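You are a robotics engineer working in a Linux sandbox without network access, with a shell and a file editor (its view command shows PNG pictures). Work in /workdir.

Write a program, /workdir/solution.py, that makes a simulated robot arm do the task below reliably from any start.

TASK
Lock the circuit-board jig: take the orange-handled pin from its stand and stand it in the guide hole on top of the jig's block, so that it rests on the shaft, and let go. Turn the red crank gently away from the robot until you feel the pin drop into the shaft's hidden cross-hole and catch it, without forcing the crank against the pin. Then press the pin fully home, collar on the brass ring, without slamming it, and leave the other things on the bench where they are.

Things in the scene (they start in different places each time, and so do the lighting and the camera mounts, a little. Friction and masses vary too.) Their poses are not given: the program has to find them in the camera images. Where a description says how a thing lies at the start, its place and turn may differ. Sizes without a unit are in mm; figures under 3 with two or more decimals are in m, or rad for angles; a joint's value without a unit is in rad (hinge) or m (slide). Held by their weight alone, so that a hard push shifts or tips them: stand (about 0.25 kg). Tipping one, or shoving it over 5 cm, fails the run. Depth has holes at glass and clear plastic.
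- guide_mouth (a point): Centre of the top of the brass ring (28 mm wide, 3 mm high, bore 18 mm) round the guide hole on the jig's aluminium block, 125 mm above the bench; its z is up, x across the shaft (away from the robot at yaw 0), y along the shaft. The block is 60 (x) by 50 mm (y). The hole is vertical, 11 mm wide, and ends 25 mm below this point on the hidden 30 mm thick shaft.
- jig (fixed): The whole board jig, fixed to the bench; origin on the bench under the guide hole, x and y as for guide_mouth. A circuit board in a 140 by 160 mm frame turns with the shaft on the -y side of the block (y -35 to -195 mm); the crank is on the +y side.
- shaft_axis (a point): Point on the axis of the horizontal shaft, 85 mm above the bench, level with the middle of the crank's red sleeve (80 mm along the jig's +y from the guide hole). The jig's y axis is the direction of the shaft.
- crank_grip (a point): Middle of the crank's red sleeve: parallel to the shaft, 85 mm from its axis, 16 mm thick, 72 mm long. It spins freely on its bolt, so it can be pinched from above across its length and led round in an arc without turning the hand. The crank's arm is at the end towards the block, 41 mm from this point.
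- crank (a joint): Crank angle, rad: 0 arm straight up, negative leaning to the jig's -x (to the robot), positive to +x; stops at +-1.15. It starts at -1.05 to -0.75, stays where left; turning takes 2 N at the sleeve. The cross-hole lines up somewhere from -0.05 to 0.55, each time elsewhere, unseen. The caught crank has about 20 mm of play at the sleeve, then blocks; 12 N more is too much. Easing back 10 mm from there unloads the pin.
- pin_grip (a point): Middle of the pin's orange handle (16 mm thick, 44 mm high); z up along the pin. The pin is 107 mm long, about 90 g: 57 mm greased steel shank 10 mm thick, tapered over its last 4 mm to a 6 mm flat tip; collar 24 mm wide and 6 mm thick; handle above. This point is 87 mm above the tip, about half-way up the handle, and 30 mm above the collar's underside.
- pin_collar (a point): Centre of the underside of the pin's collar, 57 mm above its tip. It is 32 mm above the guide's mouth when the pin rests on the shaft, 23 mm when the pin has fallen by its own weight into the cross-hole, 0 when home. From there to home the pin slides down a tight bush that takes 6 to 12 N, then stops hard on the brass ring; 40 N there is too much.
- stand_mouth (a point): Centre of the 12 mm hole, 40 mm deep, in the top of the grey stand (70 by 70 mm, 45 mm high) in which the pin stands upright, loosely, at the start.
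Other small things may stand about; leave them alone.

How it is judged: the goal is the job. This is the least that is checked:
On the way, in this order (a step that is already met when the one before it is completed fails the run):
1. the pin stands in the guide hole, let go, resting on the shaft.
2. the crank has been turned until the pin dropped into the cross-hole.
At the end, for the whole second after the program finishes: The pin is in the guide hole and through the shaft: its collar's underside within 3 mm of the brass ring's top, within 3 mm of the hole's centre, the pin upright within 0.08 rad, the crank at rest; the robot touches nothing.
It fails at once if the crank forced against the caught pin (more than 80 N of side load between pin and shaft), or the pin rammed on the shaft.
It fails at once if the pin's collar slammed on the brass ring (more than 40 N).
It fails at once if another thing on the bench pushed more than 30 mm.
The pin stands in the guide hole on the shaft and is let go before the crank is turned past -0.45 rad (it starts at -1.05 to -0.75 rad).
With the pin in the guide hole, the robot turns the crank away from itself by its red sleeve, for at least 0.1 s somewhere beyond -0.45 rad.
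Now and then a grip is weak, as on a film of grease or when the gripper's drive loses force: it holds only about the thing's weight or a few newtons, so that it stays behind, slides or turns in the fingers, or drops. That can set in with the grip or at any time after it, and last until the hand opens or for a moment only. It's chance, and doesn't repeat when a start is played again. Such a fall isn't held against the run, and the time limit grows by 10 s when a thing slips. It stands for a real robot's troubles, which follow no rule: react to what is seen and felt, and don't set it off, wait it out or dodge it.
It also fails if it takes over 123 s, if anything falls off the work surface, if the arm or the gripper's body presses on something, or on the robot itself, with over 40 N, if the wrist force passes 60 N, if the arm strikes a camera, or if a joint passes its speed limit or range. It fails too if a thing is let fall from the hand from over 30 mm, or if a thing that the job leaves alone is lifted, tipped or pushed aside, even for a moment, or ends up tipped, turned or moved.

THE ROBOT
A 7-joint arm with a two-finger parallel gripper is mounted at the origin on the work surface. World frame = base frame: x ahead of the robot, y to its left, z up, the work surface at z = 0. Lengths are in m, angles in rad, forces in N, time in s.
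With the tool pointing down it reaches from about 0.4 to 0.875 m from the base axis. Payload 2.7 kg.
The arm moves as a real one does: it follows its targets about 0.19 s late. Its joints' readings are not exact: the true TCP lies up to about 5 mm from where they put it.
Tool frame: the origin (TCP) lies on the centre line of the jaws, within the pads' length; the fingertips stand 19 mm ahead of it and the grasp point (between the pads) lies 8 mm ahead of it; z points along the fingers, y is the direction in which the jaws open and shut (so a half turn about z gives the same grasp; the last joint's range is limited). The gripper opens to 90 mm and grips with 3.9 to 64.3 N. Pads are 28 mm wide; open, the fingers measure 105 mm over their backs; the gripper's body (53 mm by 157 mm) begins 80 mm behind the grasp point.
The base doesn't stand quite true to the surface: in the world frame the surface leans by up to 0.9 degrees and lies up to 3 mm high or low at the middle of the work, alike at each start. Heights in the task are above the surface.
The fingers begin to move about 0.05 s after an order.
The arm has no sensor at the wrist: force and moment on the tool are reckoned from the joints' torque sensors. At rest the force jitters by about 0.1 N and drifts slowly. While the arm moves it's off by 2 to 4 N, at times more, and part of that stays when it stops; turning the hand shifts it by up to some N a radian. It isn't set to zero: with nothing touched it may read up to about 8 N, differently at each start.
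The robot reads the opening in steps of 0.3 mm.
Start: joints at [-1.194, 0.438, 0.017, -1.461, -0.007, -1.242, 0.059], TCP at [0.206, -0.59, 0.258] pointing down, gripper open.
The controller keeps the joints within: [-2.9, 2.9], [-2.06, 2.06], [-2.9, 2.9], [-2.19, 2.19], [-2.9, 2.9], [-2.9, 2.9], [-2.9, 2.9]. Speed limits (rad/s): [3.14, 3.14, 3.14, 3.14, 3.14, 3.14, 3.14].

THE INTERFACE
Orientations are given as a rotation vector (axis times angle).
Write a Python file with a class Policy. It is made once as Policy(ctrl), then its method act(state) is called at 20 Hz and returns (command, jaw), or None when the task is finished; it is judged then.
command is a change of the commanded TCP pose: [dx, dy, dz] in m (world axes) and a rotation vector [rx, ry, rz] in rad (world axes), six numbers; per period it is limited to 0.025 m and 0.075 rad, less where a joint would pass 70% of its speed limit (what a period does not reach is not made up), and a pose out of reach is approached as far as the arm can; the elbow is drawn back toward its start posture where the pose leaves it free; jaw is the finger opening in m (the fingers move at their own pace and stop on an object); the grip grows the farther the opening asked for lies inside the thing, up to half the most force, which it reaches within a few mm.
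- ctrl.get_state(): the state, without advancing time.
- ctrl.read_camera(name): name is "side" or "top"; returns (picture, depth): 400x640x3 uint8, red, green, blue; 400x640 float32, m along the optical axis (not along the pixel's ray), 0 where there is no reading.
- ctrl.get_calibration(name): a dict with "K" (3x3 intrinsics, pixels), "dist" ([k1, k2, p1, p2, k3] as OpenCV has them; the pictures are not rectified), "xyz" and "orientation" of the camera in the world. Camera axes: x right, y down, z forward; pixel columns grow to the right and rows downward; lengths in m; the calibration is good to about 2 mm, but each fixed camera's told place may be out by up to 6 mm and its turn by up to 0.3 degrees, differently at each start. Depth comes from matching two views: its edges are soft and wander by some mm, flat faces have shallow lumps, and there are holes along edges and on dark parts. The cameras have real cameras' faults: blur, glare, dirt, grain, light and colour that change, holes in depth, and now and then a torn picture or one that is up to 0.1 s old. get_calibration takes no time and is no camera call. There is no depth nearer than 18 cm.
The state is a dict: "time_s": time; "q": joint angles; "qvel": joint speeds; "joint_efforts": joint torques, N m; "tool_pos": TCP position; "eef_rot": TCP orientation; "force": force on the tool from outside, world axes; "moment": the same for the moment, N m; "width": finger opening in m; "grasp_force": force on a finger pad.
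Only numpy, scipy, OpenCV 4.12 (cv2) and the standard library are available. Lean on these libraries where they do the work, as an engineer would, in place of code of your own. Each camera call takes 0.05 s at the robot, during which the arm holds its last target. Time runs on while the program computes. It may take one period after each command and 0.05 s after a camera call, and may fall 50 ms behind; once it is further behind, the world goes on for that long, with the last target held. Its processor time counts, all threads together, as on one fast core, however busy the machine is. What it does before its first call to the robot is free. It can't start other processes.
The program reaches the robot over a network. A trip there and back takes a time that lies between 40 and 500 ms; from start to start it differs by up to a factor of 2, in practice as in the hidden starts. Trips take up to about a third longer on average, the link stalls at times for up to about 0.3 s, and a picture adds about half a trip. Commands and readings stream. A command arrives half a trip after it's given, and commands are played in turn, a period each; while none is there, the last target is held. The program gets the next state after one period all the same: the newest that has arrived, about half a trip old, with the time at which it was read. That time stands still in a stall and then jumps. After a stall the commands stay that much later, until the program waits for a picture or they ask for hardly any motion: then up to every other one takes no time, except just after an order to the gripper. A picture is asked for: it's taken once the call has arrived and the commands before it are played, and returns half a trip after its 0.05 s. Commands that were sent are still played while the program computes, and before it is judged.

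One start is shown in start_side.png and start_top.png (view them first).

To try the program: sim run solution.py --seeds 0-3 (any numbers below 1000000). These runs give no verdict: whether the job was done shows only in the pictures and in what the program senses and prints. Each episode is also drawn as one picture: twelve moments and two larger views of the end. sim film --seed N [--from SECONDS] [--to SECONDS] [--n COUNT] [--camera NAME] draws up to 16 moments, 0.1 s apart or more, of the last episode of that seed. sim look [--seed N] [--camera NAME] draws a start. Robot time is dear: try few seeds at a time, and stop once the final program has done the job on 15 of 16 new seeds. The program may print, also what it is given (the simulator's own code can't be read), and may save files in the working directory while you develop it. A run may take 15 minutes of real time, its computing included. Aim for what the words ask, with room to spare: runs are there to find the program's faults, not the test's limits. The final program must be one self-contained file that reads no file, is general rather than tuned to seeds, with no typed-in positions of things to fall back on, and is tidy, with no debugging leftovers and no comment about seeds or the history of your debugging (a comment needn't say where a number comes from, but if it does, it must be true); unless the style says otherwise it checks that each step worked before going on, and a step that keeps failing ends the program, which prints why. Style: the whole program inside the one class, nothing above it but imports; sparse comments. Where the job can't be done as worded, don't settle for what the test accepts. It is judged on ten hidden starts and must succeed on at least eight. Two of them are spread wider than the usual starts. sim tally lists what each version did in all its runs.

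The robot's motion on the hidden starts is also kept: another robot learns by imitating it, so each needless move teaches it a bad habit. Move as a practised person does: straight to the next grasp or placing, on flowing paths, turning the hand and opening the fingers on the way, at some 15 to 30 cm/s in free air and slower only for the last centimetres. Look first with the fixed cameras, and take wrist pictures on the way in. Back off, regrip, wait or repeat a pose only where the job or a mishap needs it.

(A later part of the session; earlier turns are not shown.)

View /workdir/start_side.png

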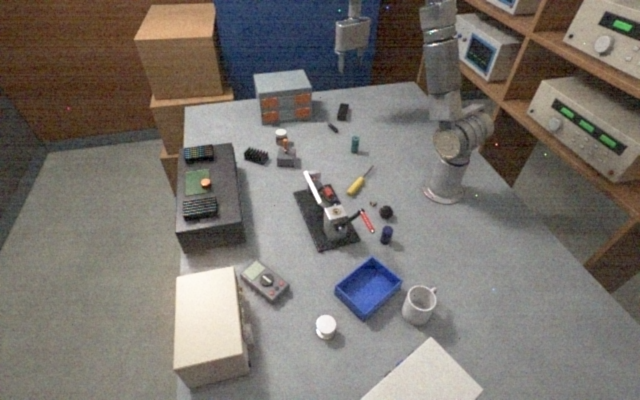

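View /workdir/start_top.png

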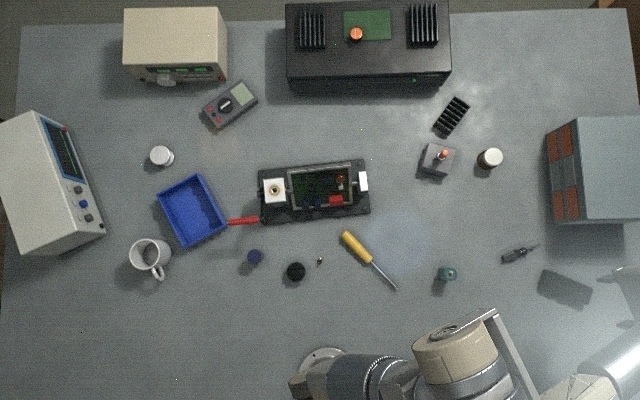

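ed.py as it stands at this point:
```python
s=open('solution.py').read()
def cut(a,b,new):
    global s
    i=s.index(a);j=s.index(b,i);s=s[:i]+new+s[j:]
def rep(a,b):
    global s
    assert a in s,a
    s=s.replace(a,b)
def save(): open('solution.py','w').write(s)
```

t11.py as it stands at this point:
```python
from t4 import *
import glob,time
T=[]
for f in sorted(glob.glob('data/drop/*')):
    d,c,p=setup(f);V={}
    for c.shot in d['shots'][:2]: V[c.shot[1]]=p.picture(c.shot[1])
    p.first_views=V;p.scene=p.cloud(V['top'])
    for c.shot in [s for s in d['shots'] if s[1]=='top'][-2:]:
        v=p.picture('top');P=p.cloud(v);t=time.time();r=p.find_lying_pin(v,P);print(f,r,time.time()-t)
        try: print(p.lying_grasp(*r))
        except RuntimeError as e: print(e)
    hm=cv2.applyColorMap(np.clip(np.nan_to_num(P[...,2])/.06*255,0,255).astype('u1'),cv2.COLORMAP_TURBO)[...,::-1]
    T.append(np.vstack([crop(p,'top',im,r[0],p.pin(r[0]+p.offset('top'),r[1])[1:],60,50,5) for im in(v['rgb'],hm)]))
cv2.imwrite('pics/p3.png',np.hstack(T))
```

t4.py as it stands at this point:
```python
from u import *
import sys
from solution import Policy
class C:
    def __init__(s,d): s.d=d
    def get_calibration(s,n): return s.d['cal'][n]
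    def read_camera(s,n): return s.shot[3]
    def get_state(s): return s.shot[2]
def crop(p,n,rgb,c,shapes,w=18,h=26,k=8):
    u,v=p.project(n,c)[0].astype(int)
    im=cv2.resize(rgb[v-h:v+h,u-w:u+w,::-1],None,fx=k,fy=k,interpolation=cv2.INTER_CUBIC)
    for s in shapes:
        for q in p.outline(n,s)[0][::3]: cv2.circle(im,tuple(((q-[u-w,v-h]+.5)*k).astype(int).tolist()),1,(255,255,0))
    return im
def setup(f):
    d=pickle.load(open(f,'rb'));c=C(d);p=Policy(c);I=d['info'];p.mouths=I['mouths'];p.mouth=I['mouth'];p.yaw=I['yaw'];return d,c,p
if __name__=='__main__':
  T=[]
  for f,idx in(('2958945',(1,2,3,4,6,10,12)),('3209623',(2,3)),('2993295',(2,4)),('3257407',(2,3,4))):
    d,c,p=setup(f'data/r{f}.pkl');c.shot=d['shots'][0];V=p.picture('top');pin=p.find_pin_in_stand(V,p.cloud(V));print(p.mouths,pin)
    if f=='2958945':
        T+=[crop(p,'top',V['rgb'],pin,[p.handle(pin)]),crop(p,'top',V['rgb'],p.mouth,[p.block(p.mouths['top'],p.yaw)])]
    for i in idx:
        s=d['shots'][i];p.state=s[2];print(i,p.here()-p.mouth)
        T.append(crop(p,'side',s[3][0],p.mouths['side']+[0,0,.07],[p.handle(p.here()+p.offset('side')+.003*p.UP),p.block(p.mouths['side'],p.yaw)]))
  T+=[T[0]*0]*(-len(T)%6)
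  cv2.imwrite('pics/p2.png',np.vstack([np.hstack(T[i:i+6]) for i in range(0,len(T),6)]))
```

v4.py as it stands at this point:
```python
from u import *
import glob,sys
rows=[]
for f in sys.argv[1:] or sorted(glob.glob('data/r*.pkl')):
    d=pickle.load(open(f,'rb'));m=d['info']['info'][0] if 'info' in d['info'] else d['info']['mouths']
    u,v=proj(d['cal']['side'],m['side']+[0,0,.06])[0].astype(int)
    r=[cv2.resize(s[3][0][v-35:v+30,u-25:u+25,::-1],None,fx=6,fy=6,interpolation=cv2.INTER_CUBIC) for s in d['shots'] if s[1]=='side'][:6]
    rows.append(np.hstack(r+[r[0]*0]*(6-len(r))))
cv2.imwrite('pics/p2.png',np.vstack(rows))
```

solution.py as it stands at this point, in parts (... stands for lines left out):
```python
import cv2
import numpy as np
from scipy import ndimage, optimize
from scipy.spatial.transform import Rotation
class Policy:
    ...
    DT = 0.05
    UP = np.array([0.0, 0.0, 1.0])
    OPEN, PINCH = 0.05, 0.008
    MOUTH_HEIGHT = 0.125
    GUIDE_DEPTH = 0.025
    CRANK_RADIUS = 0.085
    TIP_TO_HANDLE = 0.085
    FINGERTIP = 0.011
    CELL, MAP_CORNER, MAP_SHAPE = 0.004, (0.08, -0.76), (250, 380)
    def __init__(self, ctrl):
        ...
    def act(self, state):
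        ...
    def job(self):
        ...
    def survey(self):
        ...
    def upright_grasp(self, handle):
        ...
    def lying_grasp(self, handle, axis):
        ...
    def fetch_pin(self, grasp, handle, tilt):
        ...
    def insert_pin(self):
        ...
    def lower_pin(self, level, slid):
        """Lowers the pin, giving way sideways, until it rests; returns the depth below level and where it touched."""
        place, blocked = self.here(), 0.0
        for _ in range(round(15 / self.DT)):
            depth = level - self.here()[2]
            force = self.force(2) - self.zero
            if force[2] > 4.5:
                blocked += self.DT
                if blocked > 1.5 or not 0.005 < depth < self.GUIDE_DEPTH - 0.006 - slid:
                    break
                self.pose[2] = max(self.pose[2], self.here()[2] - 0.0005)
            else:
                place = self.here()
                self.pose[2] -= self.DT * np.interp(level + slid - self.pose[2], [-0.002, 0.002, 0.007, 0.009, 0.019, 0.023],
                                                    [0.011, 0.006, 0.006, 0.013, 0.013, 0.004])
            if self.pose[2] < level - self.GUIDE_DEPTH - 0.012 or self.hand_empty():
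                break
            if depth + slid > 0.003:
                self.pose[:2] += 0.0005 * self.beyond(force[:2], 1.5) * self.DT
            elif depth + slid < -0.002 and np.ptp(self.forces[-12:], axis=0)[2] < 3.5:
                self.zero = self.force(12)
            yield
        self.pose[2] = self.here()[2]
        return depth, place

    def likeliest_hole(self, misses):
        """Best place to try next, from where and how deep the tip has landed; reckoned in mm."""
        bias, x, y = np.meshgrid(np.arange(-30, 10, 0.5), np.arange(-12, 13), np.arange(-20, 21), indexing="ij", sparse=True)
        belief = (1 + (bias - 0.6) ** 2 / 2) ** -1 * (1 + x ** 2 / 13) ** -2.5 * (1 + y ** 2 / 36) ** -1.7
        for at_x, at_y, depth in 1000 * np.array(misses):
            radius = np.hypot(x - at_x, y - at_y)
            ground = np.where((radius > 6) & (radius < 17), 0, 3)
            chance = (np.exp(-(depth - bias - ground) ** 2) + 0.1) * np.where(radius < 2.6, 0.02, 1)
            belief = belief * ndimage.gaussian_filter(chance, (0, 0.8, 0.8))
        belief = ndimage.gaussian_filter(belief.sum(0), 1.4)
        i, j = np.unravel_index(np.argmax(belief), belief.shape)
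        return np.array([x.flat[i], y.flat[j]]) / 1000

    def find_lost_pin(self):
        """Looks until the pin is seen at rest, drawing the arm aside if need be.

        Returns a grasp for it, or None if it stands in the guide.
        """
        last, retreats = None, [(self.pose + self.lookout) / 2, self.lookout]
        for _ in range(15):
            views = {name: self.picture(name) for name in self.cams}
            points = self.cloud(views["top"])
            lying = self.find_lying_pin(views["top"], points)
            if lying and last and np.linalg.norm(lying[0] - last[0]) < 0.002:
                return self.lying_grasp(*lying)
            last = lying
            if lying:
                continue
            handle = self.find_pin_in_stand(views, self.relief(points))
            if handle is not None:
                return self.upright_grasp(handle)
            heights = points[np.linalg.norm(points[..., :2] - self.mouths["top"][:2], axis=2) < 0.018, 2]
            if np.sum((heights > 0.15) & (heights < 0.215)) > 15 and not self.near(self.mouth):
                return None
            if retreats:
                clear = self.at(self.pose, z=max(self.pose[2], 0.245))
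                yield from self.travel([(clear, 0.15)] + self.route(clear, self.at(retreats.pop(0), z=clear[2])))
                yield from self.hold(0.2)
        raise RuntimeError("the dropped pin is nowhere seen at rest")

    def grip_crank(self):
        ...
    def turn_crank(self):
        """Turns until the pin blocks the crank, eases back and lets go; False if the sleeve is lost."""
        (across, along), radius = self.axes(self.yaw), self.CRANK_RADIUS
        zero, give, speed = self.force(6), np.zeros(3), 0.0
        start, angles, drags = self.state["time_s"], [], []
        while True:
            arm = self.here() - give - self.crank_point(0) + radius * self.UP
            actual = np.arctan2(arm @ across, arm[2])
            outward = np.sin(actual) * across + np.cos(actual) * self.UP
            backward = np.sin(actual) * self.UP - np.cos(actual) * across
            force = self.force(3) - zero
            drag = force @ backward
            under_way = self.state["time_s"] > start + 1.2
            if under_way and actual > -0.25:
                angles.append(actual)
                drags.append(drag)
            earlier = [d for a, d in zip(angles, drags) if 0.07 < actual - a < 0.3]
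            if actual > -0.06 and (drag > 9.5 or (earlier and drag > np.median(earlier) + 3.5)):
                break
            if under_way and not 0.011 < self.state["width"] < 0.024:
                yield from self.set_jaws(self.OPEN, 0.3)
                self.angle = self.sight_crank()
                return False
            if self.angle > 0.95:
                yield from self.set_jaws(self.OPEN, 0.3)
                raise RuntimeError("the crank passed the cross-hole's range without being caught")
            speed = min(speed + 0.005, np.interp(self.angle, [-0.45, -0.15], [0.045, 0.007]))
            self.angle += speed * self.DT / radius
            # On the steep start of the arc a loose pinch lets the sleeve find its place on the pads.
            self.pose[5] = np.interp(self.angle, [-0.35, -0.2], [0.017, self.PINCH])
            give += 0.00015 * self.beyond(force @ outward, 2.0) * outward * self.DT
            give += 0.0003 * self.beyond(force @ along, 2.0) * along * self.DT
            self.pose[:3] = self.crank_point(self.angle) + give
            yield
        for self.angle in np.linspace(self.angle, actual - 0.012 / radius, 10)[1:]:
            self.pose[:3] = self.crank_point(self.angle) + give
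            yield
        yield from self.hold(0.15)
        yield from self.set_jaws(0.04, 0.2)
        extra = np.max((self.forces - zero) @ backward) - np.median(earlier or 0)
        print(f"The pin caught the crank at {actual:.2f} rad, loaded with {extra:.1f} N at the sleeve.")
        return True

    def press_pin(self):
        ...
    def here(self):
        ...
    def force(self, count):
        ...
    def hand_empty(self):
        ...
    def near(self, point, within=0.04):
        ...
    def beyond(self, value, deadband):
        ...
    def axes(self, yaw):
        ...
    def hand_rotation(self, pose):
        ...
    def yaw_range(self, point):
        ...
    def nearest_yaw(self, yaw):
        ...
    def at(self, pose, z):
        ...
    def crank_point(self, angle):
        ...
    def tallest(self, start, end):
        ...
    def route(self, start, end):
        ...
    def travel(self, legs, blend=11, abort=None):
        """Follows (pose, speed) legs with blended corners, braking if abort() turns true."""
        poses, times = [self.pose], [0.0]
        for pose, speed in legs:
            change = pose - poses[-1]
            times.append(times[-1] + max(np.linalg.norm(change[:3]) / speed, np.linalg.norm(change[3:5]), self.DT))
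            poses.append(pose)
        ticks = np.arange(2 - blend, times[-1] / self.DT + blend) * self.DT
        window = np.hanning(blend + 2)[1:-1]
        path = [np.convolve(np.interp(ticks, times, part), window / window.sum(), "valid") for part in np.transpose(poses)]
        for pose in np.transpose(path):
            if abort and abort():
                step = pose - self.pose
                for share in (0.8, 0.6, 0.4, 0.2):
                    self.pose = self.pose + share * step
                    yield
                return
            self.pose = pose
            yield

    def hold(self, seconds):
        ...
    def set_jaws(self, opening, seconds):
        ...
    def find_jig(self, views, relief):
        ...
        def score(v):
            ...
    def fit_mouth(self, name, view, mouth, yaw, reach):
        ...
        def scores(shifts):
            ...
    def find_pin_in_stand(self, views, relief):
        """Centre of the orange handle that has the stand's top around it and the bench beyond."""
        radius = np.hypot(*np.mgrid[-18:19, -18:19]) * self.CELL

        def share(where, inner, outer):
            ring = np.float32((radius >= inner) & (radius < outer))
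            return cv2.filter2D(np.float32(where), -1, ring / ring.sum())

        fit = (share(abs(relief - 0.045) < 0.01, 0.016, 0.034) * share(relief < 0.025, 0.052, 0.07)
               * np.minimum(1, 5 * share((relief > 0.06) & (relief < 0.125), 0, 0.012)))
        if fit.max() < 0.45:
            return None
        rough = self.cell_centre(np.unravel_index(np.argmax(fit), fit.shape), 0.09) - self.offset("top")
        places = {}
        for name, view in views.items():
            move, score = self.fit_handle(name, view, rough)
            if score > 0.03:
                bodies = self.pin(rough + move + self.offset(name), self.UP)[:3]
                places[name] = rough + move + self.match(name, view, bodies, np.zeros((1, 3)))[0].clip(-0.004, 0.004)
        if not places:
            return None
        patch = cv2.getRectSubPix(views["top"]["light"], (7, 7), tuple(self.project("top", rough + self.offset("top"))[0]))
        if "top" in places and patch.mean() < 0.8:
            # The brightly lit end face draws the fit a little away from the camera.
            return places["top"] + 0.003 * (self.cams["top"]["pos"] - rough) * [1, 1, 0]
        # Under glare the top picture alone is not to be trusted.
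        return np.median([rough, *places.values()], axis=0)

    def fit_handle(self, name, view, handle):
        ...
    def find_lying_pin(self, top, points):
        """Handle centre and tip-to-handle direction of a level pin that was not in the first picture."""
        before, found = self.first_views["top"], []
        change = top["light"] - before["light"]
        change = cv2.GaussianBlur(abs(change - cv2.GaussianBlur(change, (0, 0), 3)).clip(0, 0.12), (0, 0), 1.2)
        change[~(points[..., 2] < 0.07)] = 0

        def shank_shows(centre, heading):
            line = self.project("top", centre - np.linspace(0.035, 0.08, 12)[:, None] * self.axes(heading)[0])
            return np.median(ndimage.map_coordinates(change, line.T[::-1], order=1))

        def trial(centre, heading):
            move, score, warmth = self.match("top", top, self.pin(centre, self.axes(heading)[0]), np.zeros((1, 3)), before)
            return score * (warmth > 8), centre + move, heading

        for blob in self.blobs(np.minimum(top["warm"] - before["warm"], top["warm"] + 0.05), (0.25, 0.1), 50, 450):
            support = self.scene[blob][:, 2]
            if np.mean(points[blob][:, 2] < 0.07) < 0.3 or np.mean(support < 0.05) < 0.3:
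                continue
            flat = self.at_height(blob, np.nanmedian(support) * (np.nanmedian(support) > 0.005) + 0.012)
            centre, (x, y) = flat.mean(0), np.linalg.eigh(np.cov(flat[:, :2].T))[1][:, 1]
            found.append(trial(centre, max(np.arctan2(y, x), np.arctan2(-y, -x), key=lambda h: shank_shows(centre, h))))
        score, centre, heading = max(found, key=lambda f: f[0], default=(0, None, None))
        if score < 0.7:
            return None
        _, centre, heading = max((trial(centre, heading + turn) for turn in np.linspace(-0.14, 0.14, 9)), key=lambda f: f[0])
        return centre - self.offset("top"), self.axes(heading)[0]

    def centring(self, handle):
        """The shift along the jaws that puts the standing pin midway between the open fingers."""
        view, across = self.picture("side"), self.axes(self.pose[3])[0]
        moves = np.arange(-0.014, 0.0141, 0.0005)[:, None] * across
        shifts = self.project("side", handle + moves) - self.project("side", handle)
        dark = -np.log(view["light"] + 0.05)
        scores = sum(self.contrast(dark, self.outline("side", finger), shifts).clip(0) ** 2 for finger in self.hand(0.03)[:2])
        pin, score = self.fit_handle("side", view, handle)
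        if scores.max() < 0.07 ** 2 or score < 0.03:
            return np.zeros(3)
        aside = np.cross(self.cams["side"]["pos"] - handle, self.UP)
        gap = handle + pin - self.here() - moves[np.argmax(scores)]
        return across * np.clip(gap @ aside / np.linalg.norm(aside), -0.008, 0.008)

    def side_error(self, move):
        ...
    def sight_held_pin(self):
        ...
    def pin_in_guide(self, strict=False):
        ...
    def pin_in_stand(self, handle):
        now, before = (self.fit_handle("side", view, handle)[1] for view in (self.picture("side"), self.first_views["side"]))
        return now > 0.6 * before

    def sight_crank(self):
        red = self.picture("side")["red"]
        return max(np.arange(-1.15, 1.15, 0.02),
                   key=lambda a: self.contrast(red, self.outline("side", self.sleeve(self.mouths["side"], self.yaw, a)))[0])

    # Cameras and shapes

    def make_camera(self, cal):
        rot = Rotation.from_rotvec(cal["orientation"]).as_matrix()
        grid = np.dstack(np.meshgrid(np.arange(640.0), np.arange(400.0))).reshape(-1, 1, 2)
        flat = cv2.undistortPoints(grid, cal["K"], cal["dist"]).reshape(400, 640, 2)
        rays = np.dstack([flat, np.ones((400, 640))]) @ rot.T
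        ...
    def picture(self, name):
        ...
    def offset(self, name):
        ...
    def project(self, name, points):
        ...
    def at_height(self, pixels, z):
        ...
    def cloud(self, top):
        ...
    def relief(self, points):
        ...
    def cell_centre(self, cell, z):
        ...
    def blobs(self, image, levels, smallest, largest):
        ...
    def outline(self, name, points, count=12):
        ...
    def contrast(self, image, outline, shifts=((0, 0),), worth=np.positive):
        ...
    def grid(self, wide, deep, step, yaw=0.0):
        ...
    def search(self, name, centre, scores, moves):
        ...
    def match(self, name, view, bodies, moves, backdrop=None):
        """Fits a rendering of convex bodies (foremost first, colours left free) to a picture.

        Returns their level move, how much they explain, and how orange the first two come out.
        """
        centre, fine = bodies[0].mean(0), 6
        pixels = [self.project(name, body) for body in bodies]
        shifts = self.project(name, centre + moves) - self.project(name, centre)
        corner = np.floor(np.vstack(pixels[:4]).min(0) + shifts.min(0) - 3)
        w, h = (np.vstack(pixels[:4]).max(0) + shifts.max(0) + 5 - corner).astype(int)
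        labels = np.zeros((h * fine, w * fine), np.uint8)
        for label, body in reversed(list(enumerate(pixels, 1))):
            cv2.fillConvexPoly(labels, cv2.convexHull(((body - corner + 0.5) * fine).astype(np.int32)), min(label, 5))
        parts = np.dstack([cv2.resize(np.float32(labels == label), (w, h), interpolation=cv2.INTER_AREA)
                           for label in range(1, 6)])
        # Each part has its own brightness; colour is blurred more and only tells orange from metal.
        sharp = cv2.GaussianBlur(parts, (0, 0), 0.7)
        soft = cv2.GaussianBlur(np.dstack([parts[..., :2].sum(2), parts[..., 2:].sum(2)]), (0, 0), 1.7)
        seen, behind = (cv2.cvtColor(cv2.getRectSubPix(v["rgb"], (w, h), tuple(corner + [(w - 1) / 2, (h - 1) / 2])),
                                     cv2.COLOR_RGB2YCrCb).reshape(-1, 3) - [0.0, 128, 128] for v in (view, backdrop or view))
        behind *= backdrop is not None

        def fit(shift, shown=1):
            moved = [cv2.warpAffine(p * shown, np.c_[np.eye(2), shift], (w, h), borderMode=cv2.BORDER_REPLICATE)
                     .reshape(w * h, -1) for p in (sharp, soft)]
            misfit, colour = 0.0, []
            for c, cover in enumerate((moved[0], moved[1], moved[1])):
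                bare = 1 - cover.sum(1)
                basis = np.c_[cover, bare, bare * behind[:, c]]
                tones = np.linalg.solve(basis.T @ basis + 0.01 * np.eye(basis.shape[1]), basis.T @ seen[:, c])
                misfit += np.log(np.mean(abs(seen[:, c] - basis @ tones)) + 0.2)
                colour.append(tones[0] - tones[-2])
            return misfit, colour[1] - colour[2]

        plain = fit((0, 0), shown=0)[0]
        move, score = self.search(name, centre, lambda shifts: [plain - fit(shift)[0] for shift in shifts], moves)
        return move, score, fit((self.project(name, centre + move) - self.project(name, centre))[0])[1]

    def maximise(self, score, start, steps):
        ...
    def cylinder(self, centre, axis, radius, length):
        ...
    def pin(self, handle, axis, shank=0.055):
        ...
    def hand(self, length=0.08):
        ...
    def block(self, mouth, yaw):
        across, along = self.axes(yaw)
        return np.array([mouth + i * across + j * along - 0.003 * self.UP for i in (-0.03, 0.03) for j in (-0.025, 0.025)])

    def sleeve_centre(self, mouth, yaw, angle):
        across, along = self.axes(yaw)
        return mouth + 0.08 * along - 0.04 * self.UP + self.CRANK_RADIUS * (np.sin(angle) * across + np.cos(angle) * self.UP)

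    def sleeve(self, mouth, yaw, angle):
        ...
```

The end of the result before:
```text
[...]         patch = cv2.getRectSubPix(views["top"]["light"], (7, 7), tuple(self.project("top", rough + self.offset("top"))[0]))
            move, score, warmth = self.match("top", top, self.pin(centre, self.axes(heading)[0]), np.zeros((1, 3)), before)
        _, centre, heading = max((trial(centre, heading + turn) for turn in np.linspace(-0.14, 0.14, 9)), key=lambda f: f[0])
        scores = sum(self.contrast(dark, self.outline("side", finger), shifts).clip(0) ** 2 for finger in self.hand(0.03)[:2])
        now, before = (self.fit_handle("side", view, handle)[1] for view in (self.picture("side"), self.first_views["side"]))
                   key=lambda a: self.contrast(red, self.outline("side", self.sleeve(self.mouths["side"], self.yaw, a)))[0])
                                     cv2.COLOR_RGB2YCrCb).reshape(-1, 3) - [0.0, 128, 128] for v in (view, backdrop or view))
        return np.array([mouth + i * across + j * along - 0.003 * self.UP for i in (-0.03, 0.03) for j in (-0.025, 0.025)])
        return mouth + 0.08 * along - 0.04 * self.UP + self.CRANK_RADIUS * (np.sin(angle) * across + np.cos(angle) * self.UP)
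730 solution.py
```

```bash
cd /workdir; python3 - <<'E'
from ed import *
rep("> 15 and not self.near(self.mouth):","> 15 and not self.near(self.mouth, 0.2):")
rep("if self.angle > 0.95:","if self.angle > 1.0:")
rep('''                self.pose[2] -= self.DT * np.interp(level + slid - self.pose[2], [-0.002, 0.002, 0.007, 0.009, 0.019, 0.023],
                                                    [0.011, 0.006, 0.006, 0.013, 0.013, 0.004])''','''                # Slow where the tip may meet the block's top and where it meets the shaft.
                speed = np.interp(level + slid - self.pose[2], [-0.002, 0.002, 0.007, 0.009, 0.019, 0.023],
                                  [0.011, 0.006, 0.006, 0.013, 0.013, 0.004])
                self.pose[2] -= speed * self.DT''')
rep('np.meshgrid(np.arange(-30, 10, 0.5), np.arange(-12, 13), np.arange(-20, 21), indexing="ij", sparse=True)','np.ogrid[-30:10:0.5, -12:13, -20:21]')
rep("            ground = np.where(","            # The tip stands 3 mm higher on the brass ring than inside or outside it.\n            ground = np.where(")
rep('''        path = [np.convolve(np.interp(ticks, times, part), window / window.sum(), "valid")''','''        window /= window.sum()
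        path = [np.convolve(np.interp(ticks, times, part), window, "valid")''')
rep('''        patch = cv2.getRectSubPix(views["top"]["light"], (7, 7), tuple(self.project("top", rough + self.offset("top"))[0]))
        if "top" in places and patch.mean() < 0.8:''','''        pixel = tuple(self.project("top", rough + self.offset("top"))[0])
        if "top" in places and cv2.getRectSubPix(views["top"]["light"], (7, 7), pixel).mean() < 0.8:''')
rep('''            move, score, warmth = self.match("top", top, self.pin(centre, self.axes(heading)[0]), np''','''            bodies = self.pin(centre, self.axes(heading)[0])
            move, score, warmth = self.match("top", top, bodies, np''')
rep('''        _, centre, heading = max((trial(centre, heading + turn) for turn in np.linspace(-0.14, 0.14, 9)), key=lambda f: f[0])''','''        found = [trial(centre, heading + turn) for turn in np.linspace(-0.14, 0.14, 9)]
        _, centre, heading = max(found, key=lambda f: f[0])''')
rep('''.clip(0) ** 2 for finger in''','''.clip(0) ** 2
                     for finger in''')
rep('''        now, before = (self.fit_handle("side", view, handle)[1] for view in (self.picture("side"), self.first_views["side"]))
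        return now > 0.6 * before''','''        now = self.fit_handle("side", self.picture("side"), handle)[1]
        return now > 0.6 * self.fit_handle("side", self.first_views["side"], handle)[1]''')
cut("        return max(np.arange(-1.15, 1.15","    # Cameras and shapes",'''        angles = np.arange(-1.15, 1.15, 0.02)
        sleeves = [self.outline("side", self.sleeve(self.mouths["side"], self.yaw, angle)) for angle in angles]
        return angles[np.argmax([self.contrast(red, sleeve)[0] for sleeve in sleeves])]

''')
cut("        seen, behind = (cv2","        behind *=",'''        middle = tuple(corner + [(w - 1) / 2, (h - 1) / 2])
        patches = [cv2.getRectSubPix(v["rgb"], (w, h), middle) for v in (view, backdrop or view)]
        seen, behind = (cv2.cvtColor(patch, cv2.COLOR_RGB2YCrCb).reshape(-1, 3) - [0.0, 128, 128] for patch in patches)
''')
rep("        return np.array([mouth + i * across + j * along - 0.003 * self.UP for","        middle = mouth - 0.003 * self.UP\n        return np.array([middle + i * across + j * along for")
rep("        return mouth + 0.08 * along - 0.04 * self.UP + self.CRANK_RADIUS * (np.sin(angle) * across + np.cos(angle) * self.UP)","        shaft = mouth + 0.08 * along - 0.04 * self.UP\n        return shaft + self.CRANK_RADIUS * (np.sin(angle) * across + np.cos(angle) * self.UP)")
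save()
E
awk 'length>120' solution.py; sim run solution.py --seeds 100-107 | sed 's/(forces smoothed.*limit)//' | grep -v printed | tee f1.txt
```

```text
seed 100: ran (42.68 s, 0.53 s of it while the program computed)
  peaks : {'wrist_N': 26.13, 'joint_speed': 0.25}
    The pin landed beside the guide hole.
    The pin landed beside the guide hole.
    The pin caught the crank at 0.28 rad, loaded with 5.3 N at the sleeve.
    The pin is home: hard stop +3.1 mm from the nominal height.
seed 101: ran (41.09 s, 0.52 s of it while the program computed)
  peaks : {'wrist_N': 20.52, 'joint_speed': 0.25}
    The pin caught the crank at 0.63 rad, loaded with 4.7 N at the sleeve.
    The pin is home: hard stop +2.9 mm from the nominal height.
seed 102: ran (42.35 s, 0.5 s of it while the program computed)
  peaks : {'wrist_N': 23.98, 'joint_speed': 0.24}
    The pin caught the crank at 0.75 rad, loaded with 5.6 N at the sleeve.
    The pin is home: hard stop +3.6 mm from the nominal height.
seed 103: ran (44.33 s, 0.53 s of it while the program computed)
  peaks : {'wrist_N': 26.11, 'joint_speed': 0.26}
    The pin caught the crank at 0.67 rad, loaded with 6.6 N at the sleeve.
    The pin is home: hard stop +2.6 mm from the nominal height.
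seed 104: ran (38.44 s, 0.53 s of it while the program computed)
  peaks : {'wrist_N': 20.65, 'joint_speed': 0.24}
    The pin caught the crank at 0.28 rad, loaded with 5.7 N at the sleeve.
    The pin is home: hard stop +4.0 mm from the nominal height.
seed 105: ran (35.85 s, 0.53 s of it while the program computed)
  peaks : {'wrist_N': 20.24, 'joint_speed': 0.25}
    The pin caught the crank at 0.23 rad, loaded with 4.7 N at the sleeve.
    The pin is home: hard stop +3.6 mm from the nominal height.
seed 106: ran (42.0 s, 0.51 s of it while the program computed)
  peaks : {'wrist_N': 21.69, 'joint_speed': 0.25}
    The pin caught the crank at 0.68 rad, loaded with 6.0 N at the sleeve.
    The pin is home: hard stop +3.2 mm from the nominal height.
seed 107: ran (39.21 s, 0.52 s of it while the program computed)
  peaks : {'wrist_N': 25.49, 'joint_speed': 0.31}
    The pin caught the crank at 0.50 rad, loaded with 7.2 N at the sleeve.
    The pin is home: hard stop +2.9 mm from the nominal height.
seed 100 drawn, picture: /workdir/pics/film_55_100.png
seed 101 drawn, picture: /workdir/pics/film_55_101.png
seed 102 drawn, picture: /workdir/pics/film_55_102.png
seed 103 drawn, picture: /workdir/pics/film_55_103.png
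seed 104 drawn, picture: /workdir/pics/film_55_104.png
seed 105 drawn, picture: /workdir/pics/film_55_105.png
seed 106 drawn, picture: /workdir/pics/film_55_106.png
seed 107 drawn, picture: /workdir/pics/film_55_107.png
8 run
```

```bash
cd /workdir; sim run solution.py --seeds 108-115 | sed 's/(forces smoothed.*limit)//' | grep -v printed | tee f2.txt; python3 - <<'E'
import cv2,re,numpy as np
fs=re.findall(r'/workdir/\S+png',open('f1.txt').read()+open('f2.txt').read())
T=[];S=[]
for f in fs:
    im=cv2.imread(f);t=cv2.resize(im[790:990,800:1020],None,fx=2,fy=2,interpolation=cv2.INTER_CUBIC);cv2.putText(t,f[-7:-4],(5,20),0,.7,(0,255,255),2);T.append(t)
    a,b=im[:225,:300],im[450:675,900:];S.append(cv2.resize(np.clip(cv2.absdiff(a,b)*3.+a*.25,0,255).astype('u1'),None,fx=1.5,fy=1.5))
for L,n in((T,'end'),(S,'diff')): cv2.imwrite(f'pics/{n}.png',np.vstack([np.hstack(L[i:i+4]) for i in range(0,16,4)]))
E
```

View /workdir/pics/end.png

View /workdir/pics/diff.png

```text
seed 108: ran (39.13 s, 0.54 s of it while the program computed)
  peaks : {'wrist_N': 21.32, 'joint_speed': 0.25}
    The pin caught the crank at 0.45 rad, loaded with 4.5 N at the sleeve.
    The pin is home: hard stop +4.2 mm from the nominal height.
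seed 109: ran (39.17 s, 0.52 s of it while the program computed)
  peaks : {'wrist_N': 21.22, 'joint_speed': 0.24}
    The pin caught the crank at 0.43 rad, loaded with 6.8 N at the sleeve.
    The pin is home: hard stop +3.9 mm from the nominal height.
seed 110: ran (43.76 s, 0.53 s of it while the program computed)
  peaks : {'wrist_N': 19.94, 'joint_speed': 0.24}
    The pin caught the crank at 0.69 rad, loaded with 7.5 N at the sleeve.
    The pin is home: hard stop +4.1 mm from the nominal height.
seed 111: ran (38.36 s, 0.51 s of it while the program computed)
  peaks : {'wrist_N': 25.6, 'joint_speed': 0.26}
    The pin caught the crank at 0.29 rad, loaded with 6.0 N at the sleeve.
    The pin is home: hard stop +2.8 mm from the nominal height.
seed 112: ran (40.47 s, 0.48 s of it while the program computed)
  peaks : {'wrist_N': 22.29, 'joint_speed': 0.25}
    The pin caught the crank at 0.60 rad, loaded with 6.2 N at the sleeve.
    The pin is home: hard stop +3.3 mm from the nominal height.
seed 113: ran (41.0 s, 0.48 s of it while the program computed)
  peaks : {'wrist_N': 23.89, 'joint_speed': 0.26}
    The pin caught the crank at 0.54 rad, loaded with 6.0 N at the sleeve.
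    The pin is home: hard stop +3.0 mm from the nominal height.
seed 114: ran (38.05 s, 0.49 s of it while the program computed)
  peaks : {'wrist_N': 24.21, 'joint_speed': 0.26}
    The pin caught the crank at 0.40 rad, loaded with 5.2 N at the sleeve.
    The pin is home: hard stop +3.1 mm from the nominal height.
seed 115: ran (40.19 s, 0.51 s of it while the program computed)
  peaks : {'wrist_N': 21.03, 'joint_speed': 0.28}
    The pin caught the crank at 0.56 rad, loaded with 4.7 N at the sleeve.
    The pin is home: hard stop +4.0 mm from the nominal height.
seed 108 drawn, picture: /workdir/pics/film_63_108.png
seed 109 drawn, picture: /workdir/pics/film_63_109.png
seed 110 drawn, picture: /workdir/pics/film_63_110.png
seed 111 drawn, picture: /workdir/pics/film_63_111.png
seed 112 drawn, picture: /workdir/pics/film_63_112.png
seed 113 drawn, picture: /workdir/pics/film_63_113.png
seed 114 drawn, picture: /workdir/pics/film_63_114.png
seed 115 drawn, picture: /workdir/pics/film_63_115.png
8 run
```

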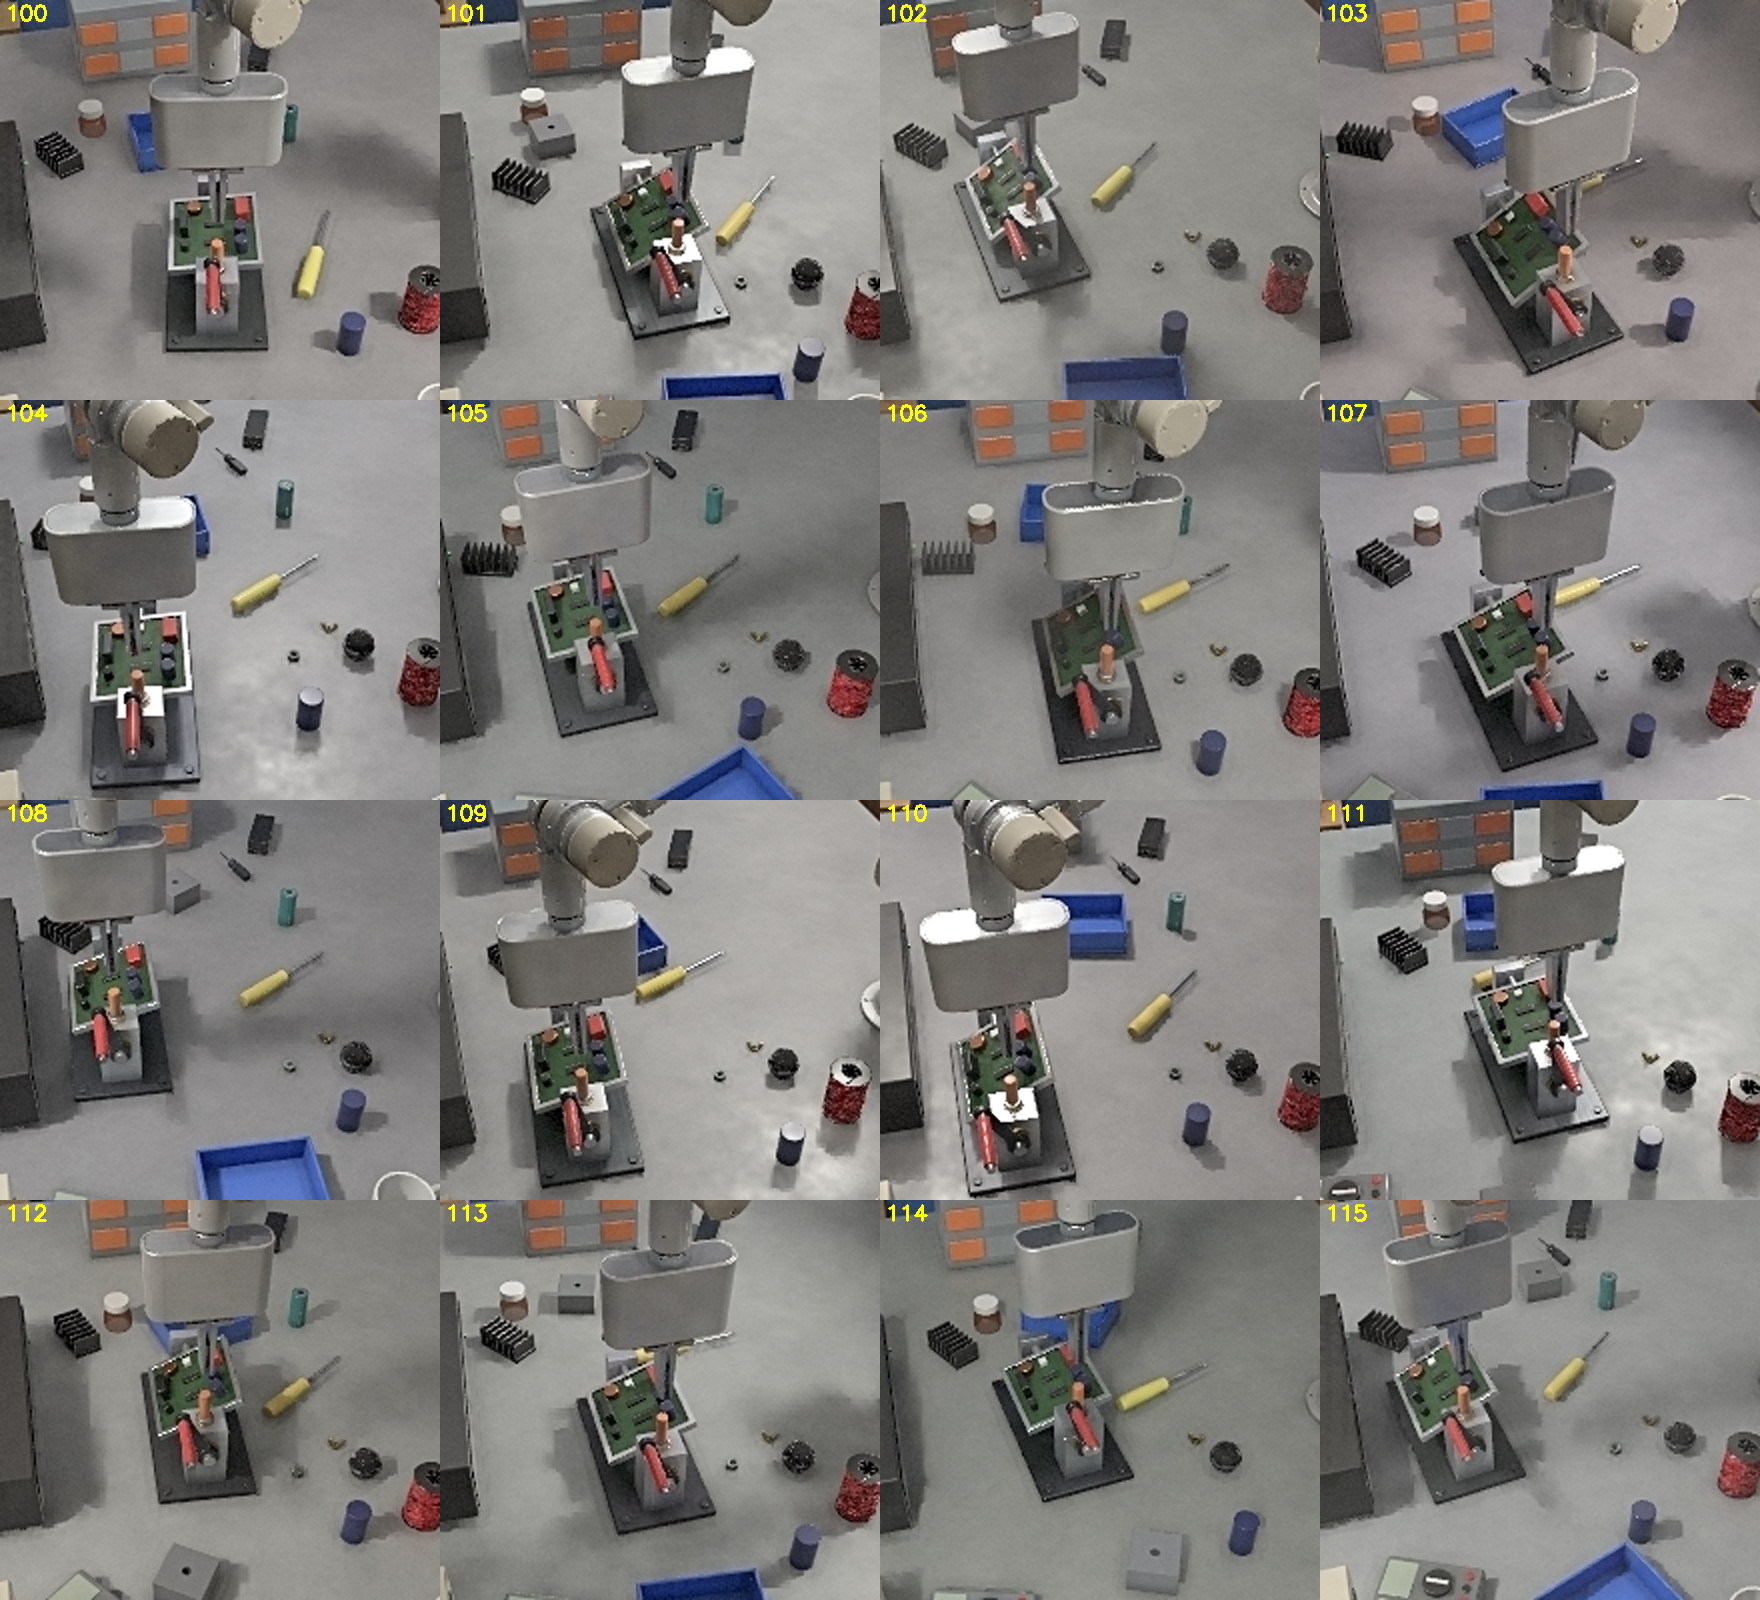

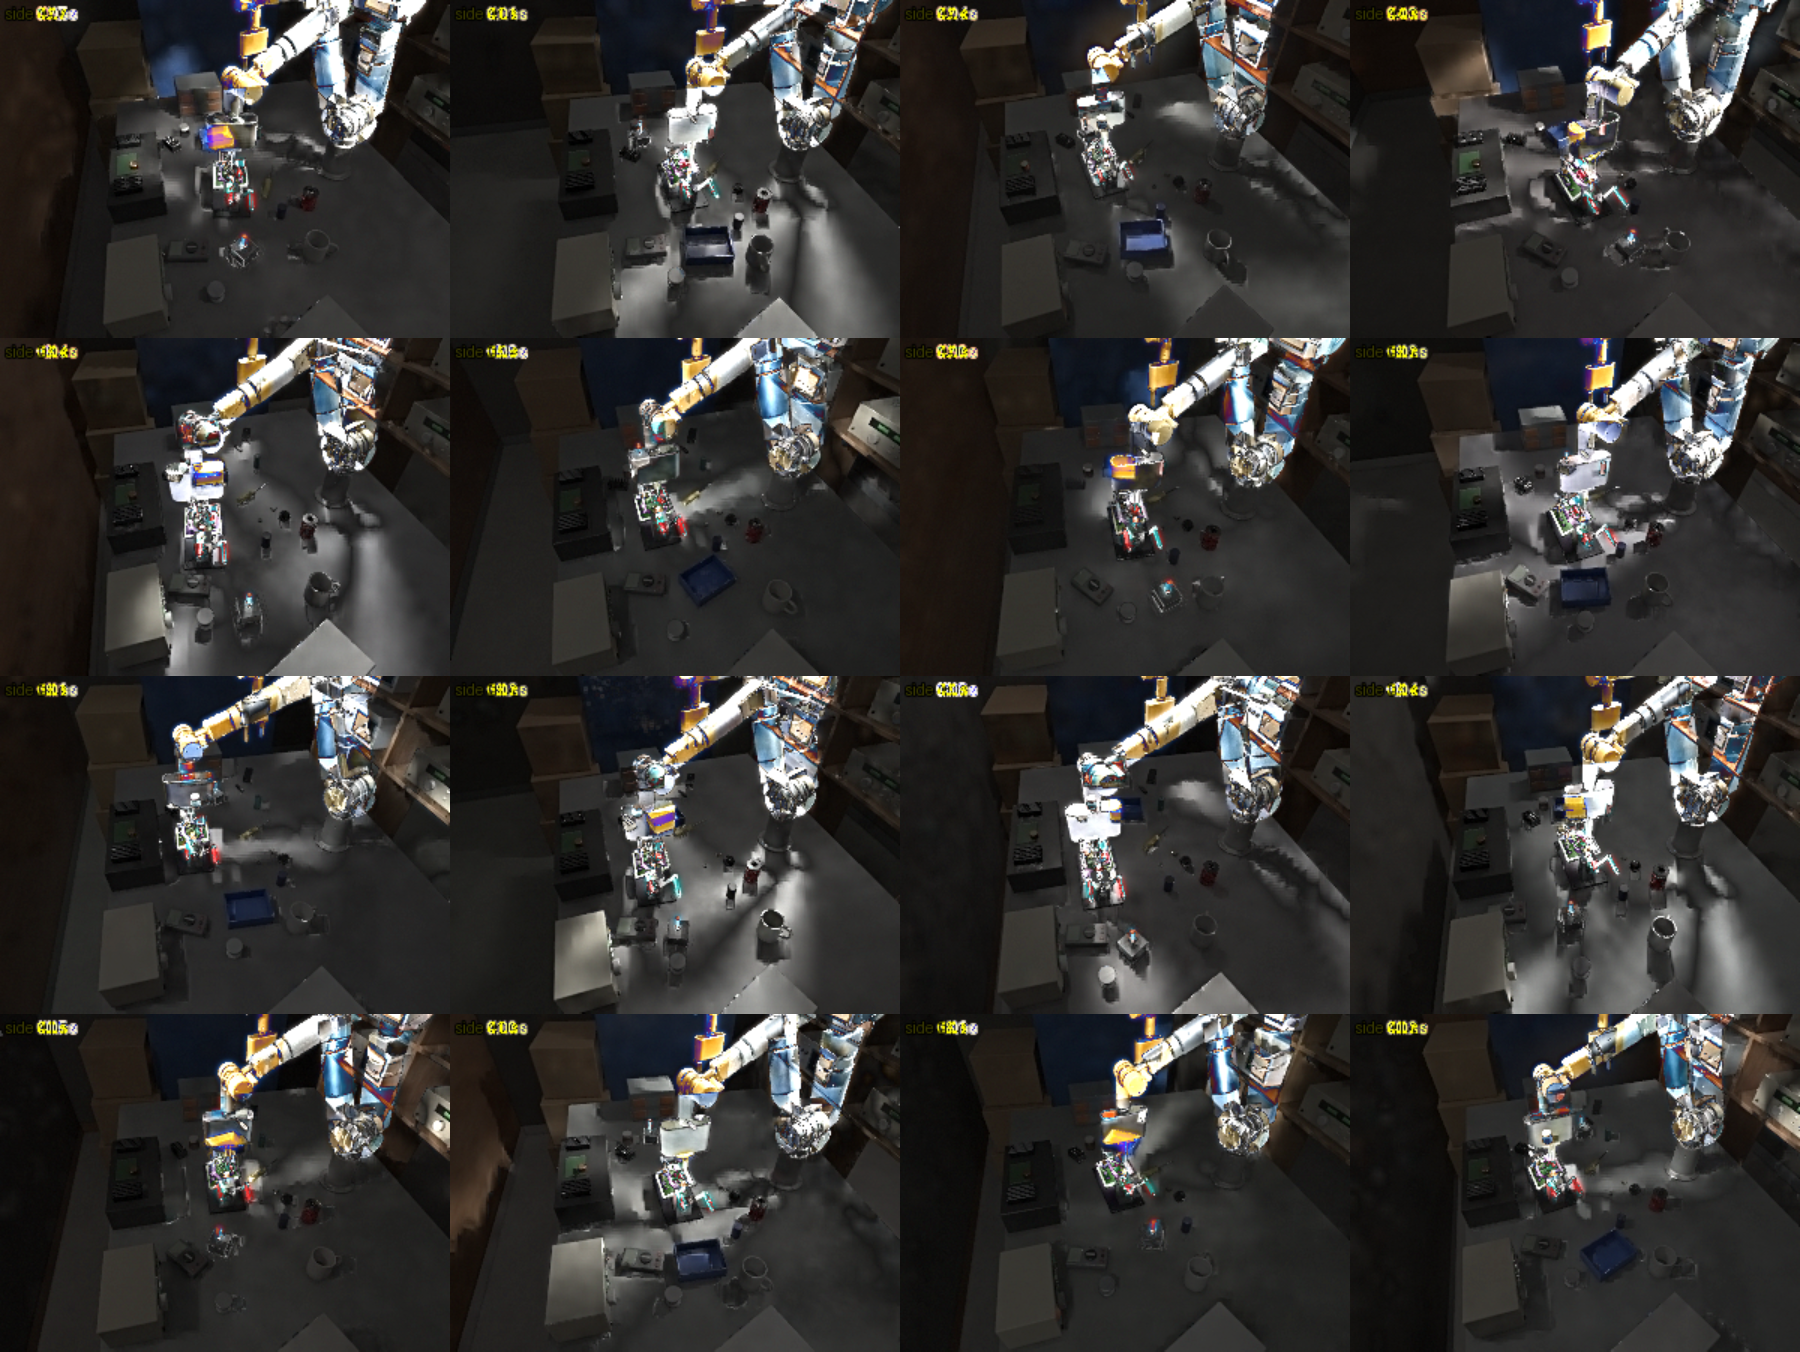

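```bash
cd /workdir; OMP_NUM_THREADS=1 python3 t11.py | cut -c1-130 | head -4; python3 - <<'E'
from t4 import *
import glob
for f in sorted(glob.glob('data/r*.pkl'))[:5]:
    d,c,p=setup(f);V={}
    for c.shot in d['shots'][:2]: V[c.shot[1]]=p.picture(c.shot[1])
    R=p.relief(p.cloud(V['top']));p.first_views=V
    print('%.2f %.2f'%(p.sight_crank(),p.find_jig(V,R)[2]),p.pin_in_stand(p.find_pin_in_stand(V,R)))
import re
s=open('solution.py').read();print('unused:',[n for n in re.findall(r'\n    def (\w+)',s) if 'self.'+n not in s])
E
grep -n -i 'seed\|open(\|pickle' solution.py; sim tally | cut -c1-200
```

```text
data/drop/r3066041.pkl (array([ 0.5113, -0.2516,  0.012 ]), array([-0.3838,  0.9234,  0.    ])) 0.09323668479919434
(array([ 0.5101, -0.2488,  0.021 ,  0.3939, -0.22  ,  0.036 ]), array([ 0.5113, -0.2516,  0.012 ]), 1.2607963267948965)
data/drop/r3066041.pkl (array([ 0.5111, -0.2515,  0.012 ]), array([-0.3909,  0.9204,  0.    ])) 0.0925588607788086
(array([ 0.5099, -0.2487,  0.021 ,  0.4016, -0.22  ,  0.036 ]), array([ 0.5111, -0.2515,  0.012 ]), 1.2607963267948965)
-0.81 -0.87 True
-0.73 -0.75 True
-0.95 -0.89 True
-0.73 -0.75 True
-0.77 -0.79 True
unused: ['__init__', 'act']
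version 1, probe.py: 8 runs, on seeds 0-7; peak wrist force 0 N, highest fall 0 mm, largest shift of a thing to be left alone 0 mm
version 2, e1.py: 2 runs, on seeds 0-1; peak wrist force 23 N, highest fall 0 mm, largest shift of a thing to be left alone 3 mm
version 3, dbg.py: 4 runs, on seeds 2-5; peak wrist force 45 N, highest fall 7 mm, largest shift of a thing to be left alone 3 mm
version 4, dbg.py: 4 runs, on seeds 4-7; peak wrist force 26 N, highest fall 1 mm, largest shift of a thing to be left alone 5 mm
version 5, dbg.py: 6 runs, on seeds 8-13; peak wrist force 31 N, highest fall 87 mm, largest shift of a thing to be left alone 4 mm
version 6, dbg.py: 4 runs, on seeds 11,14-16; peak wrist force 31 N, highest fall 1 mm, largest shift of a thing to be left alone 3 mm
version 7, dbg.py: 4 runs, on seeds 11,15,17-18; peak wrist force 36 N, highest fall 1 mm, largest shift of a thing to be left alone 5 mm
version 8, dbg.py: 6 runs, on seeds 11,17,19-22; peak wrist force 24 N, highest fall 1 mm, largest shift of a thing to be left alone 4 mm
version 9, dbg.py: 3 runs, on seeds 0,6,20; peak wrist force 7 N, highest fall 157 mm, largest shift of a thing to be left alone 4 mm
version 10, dbg.py: 3 runs, on seeds 0,7,20; peak wrist force 25 N, highest fall 78 mm, largest shift of a thing to be left alone 15 mm
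version 11, dbg.py: 3 runs, on seeds 0,6-7; peak wrist force 26 N, highest fall 158 mm, largest shift of a thing to be left alone 4 mm
version 12, solution.py as it stands: 16 runs, on seeds 100-115; peak wrist force 26 N, highest fall 1 mm, largest shift of a thing to be left alone 5 mm
```

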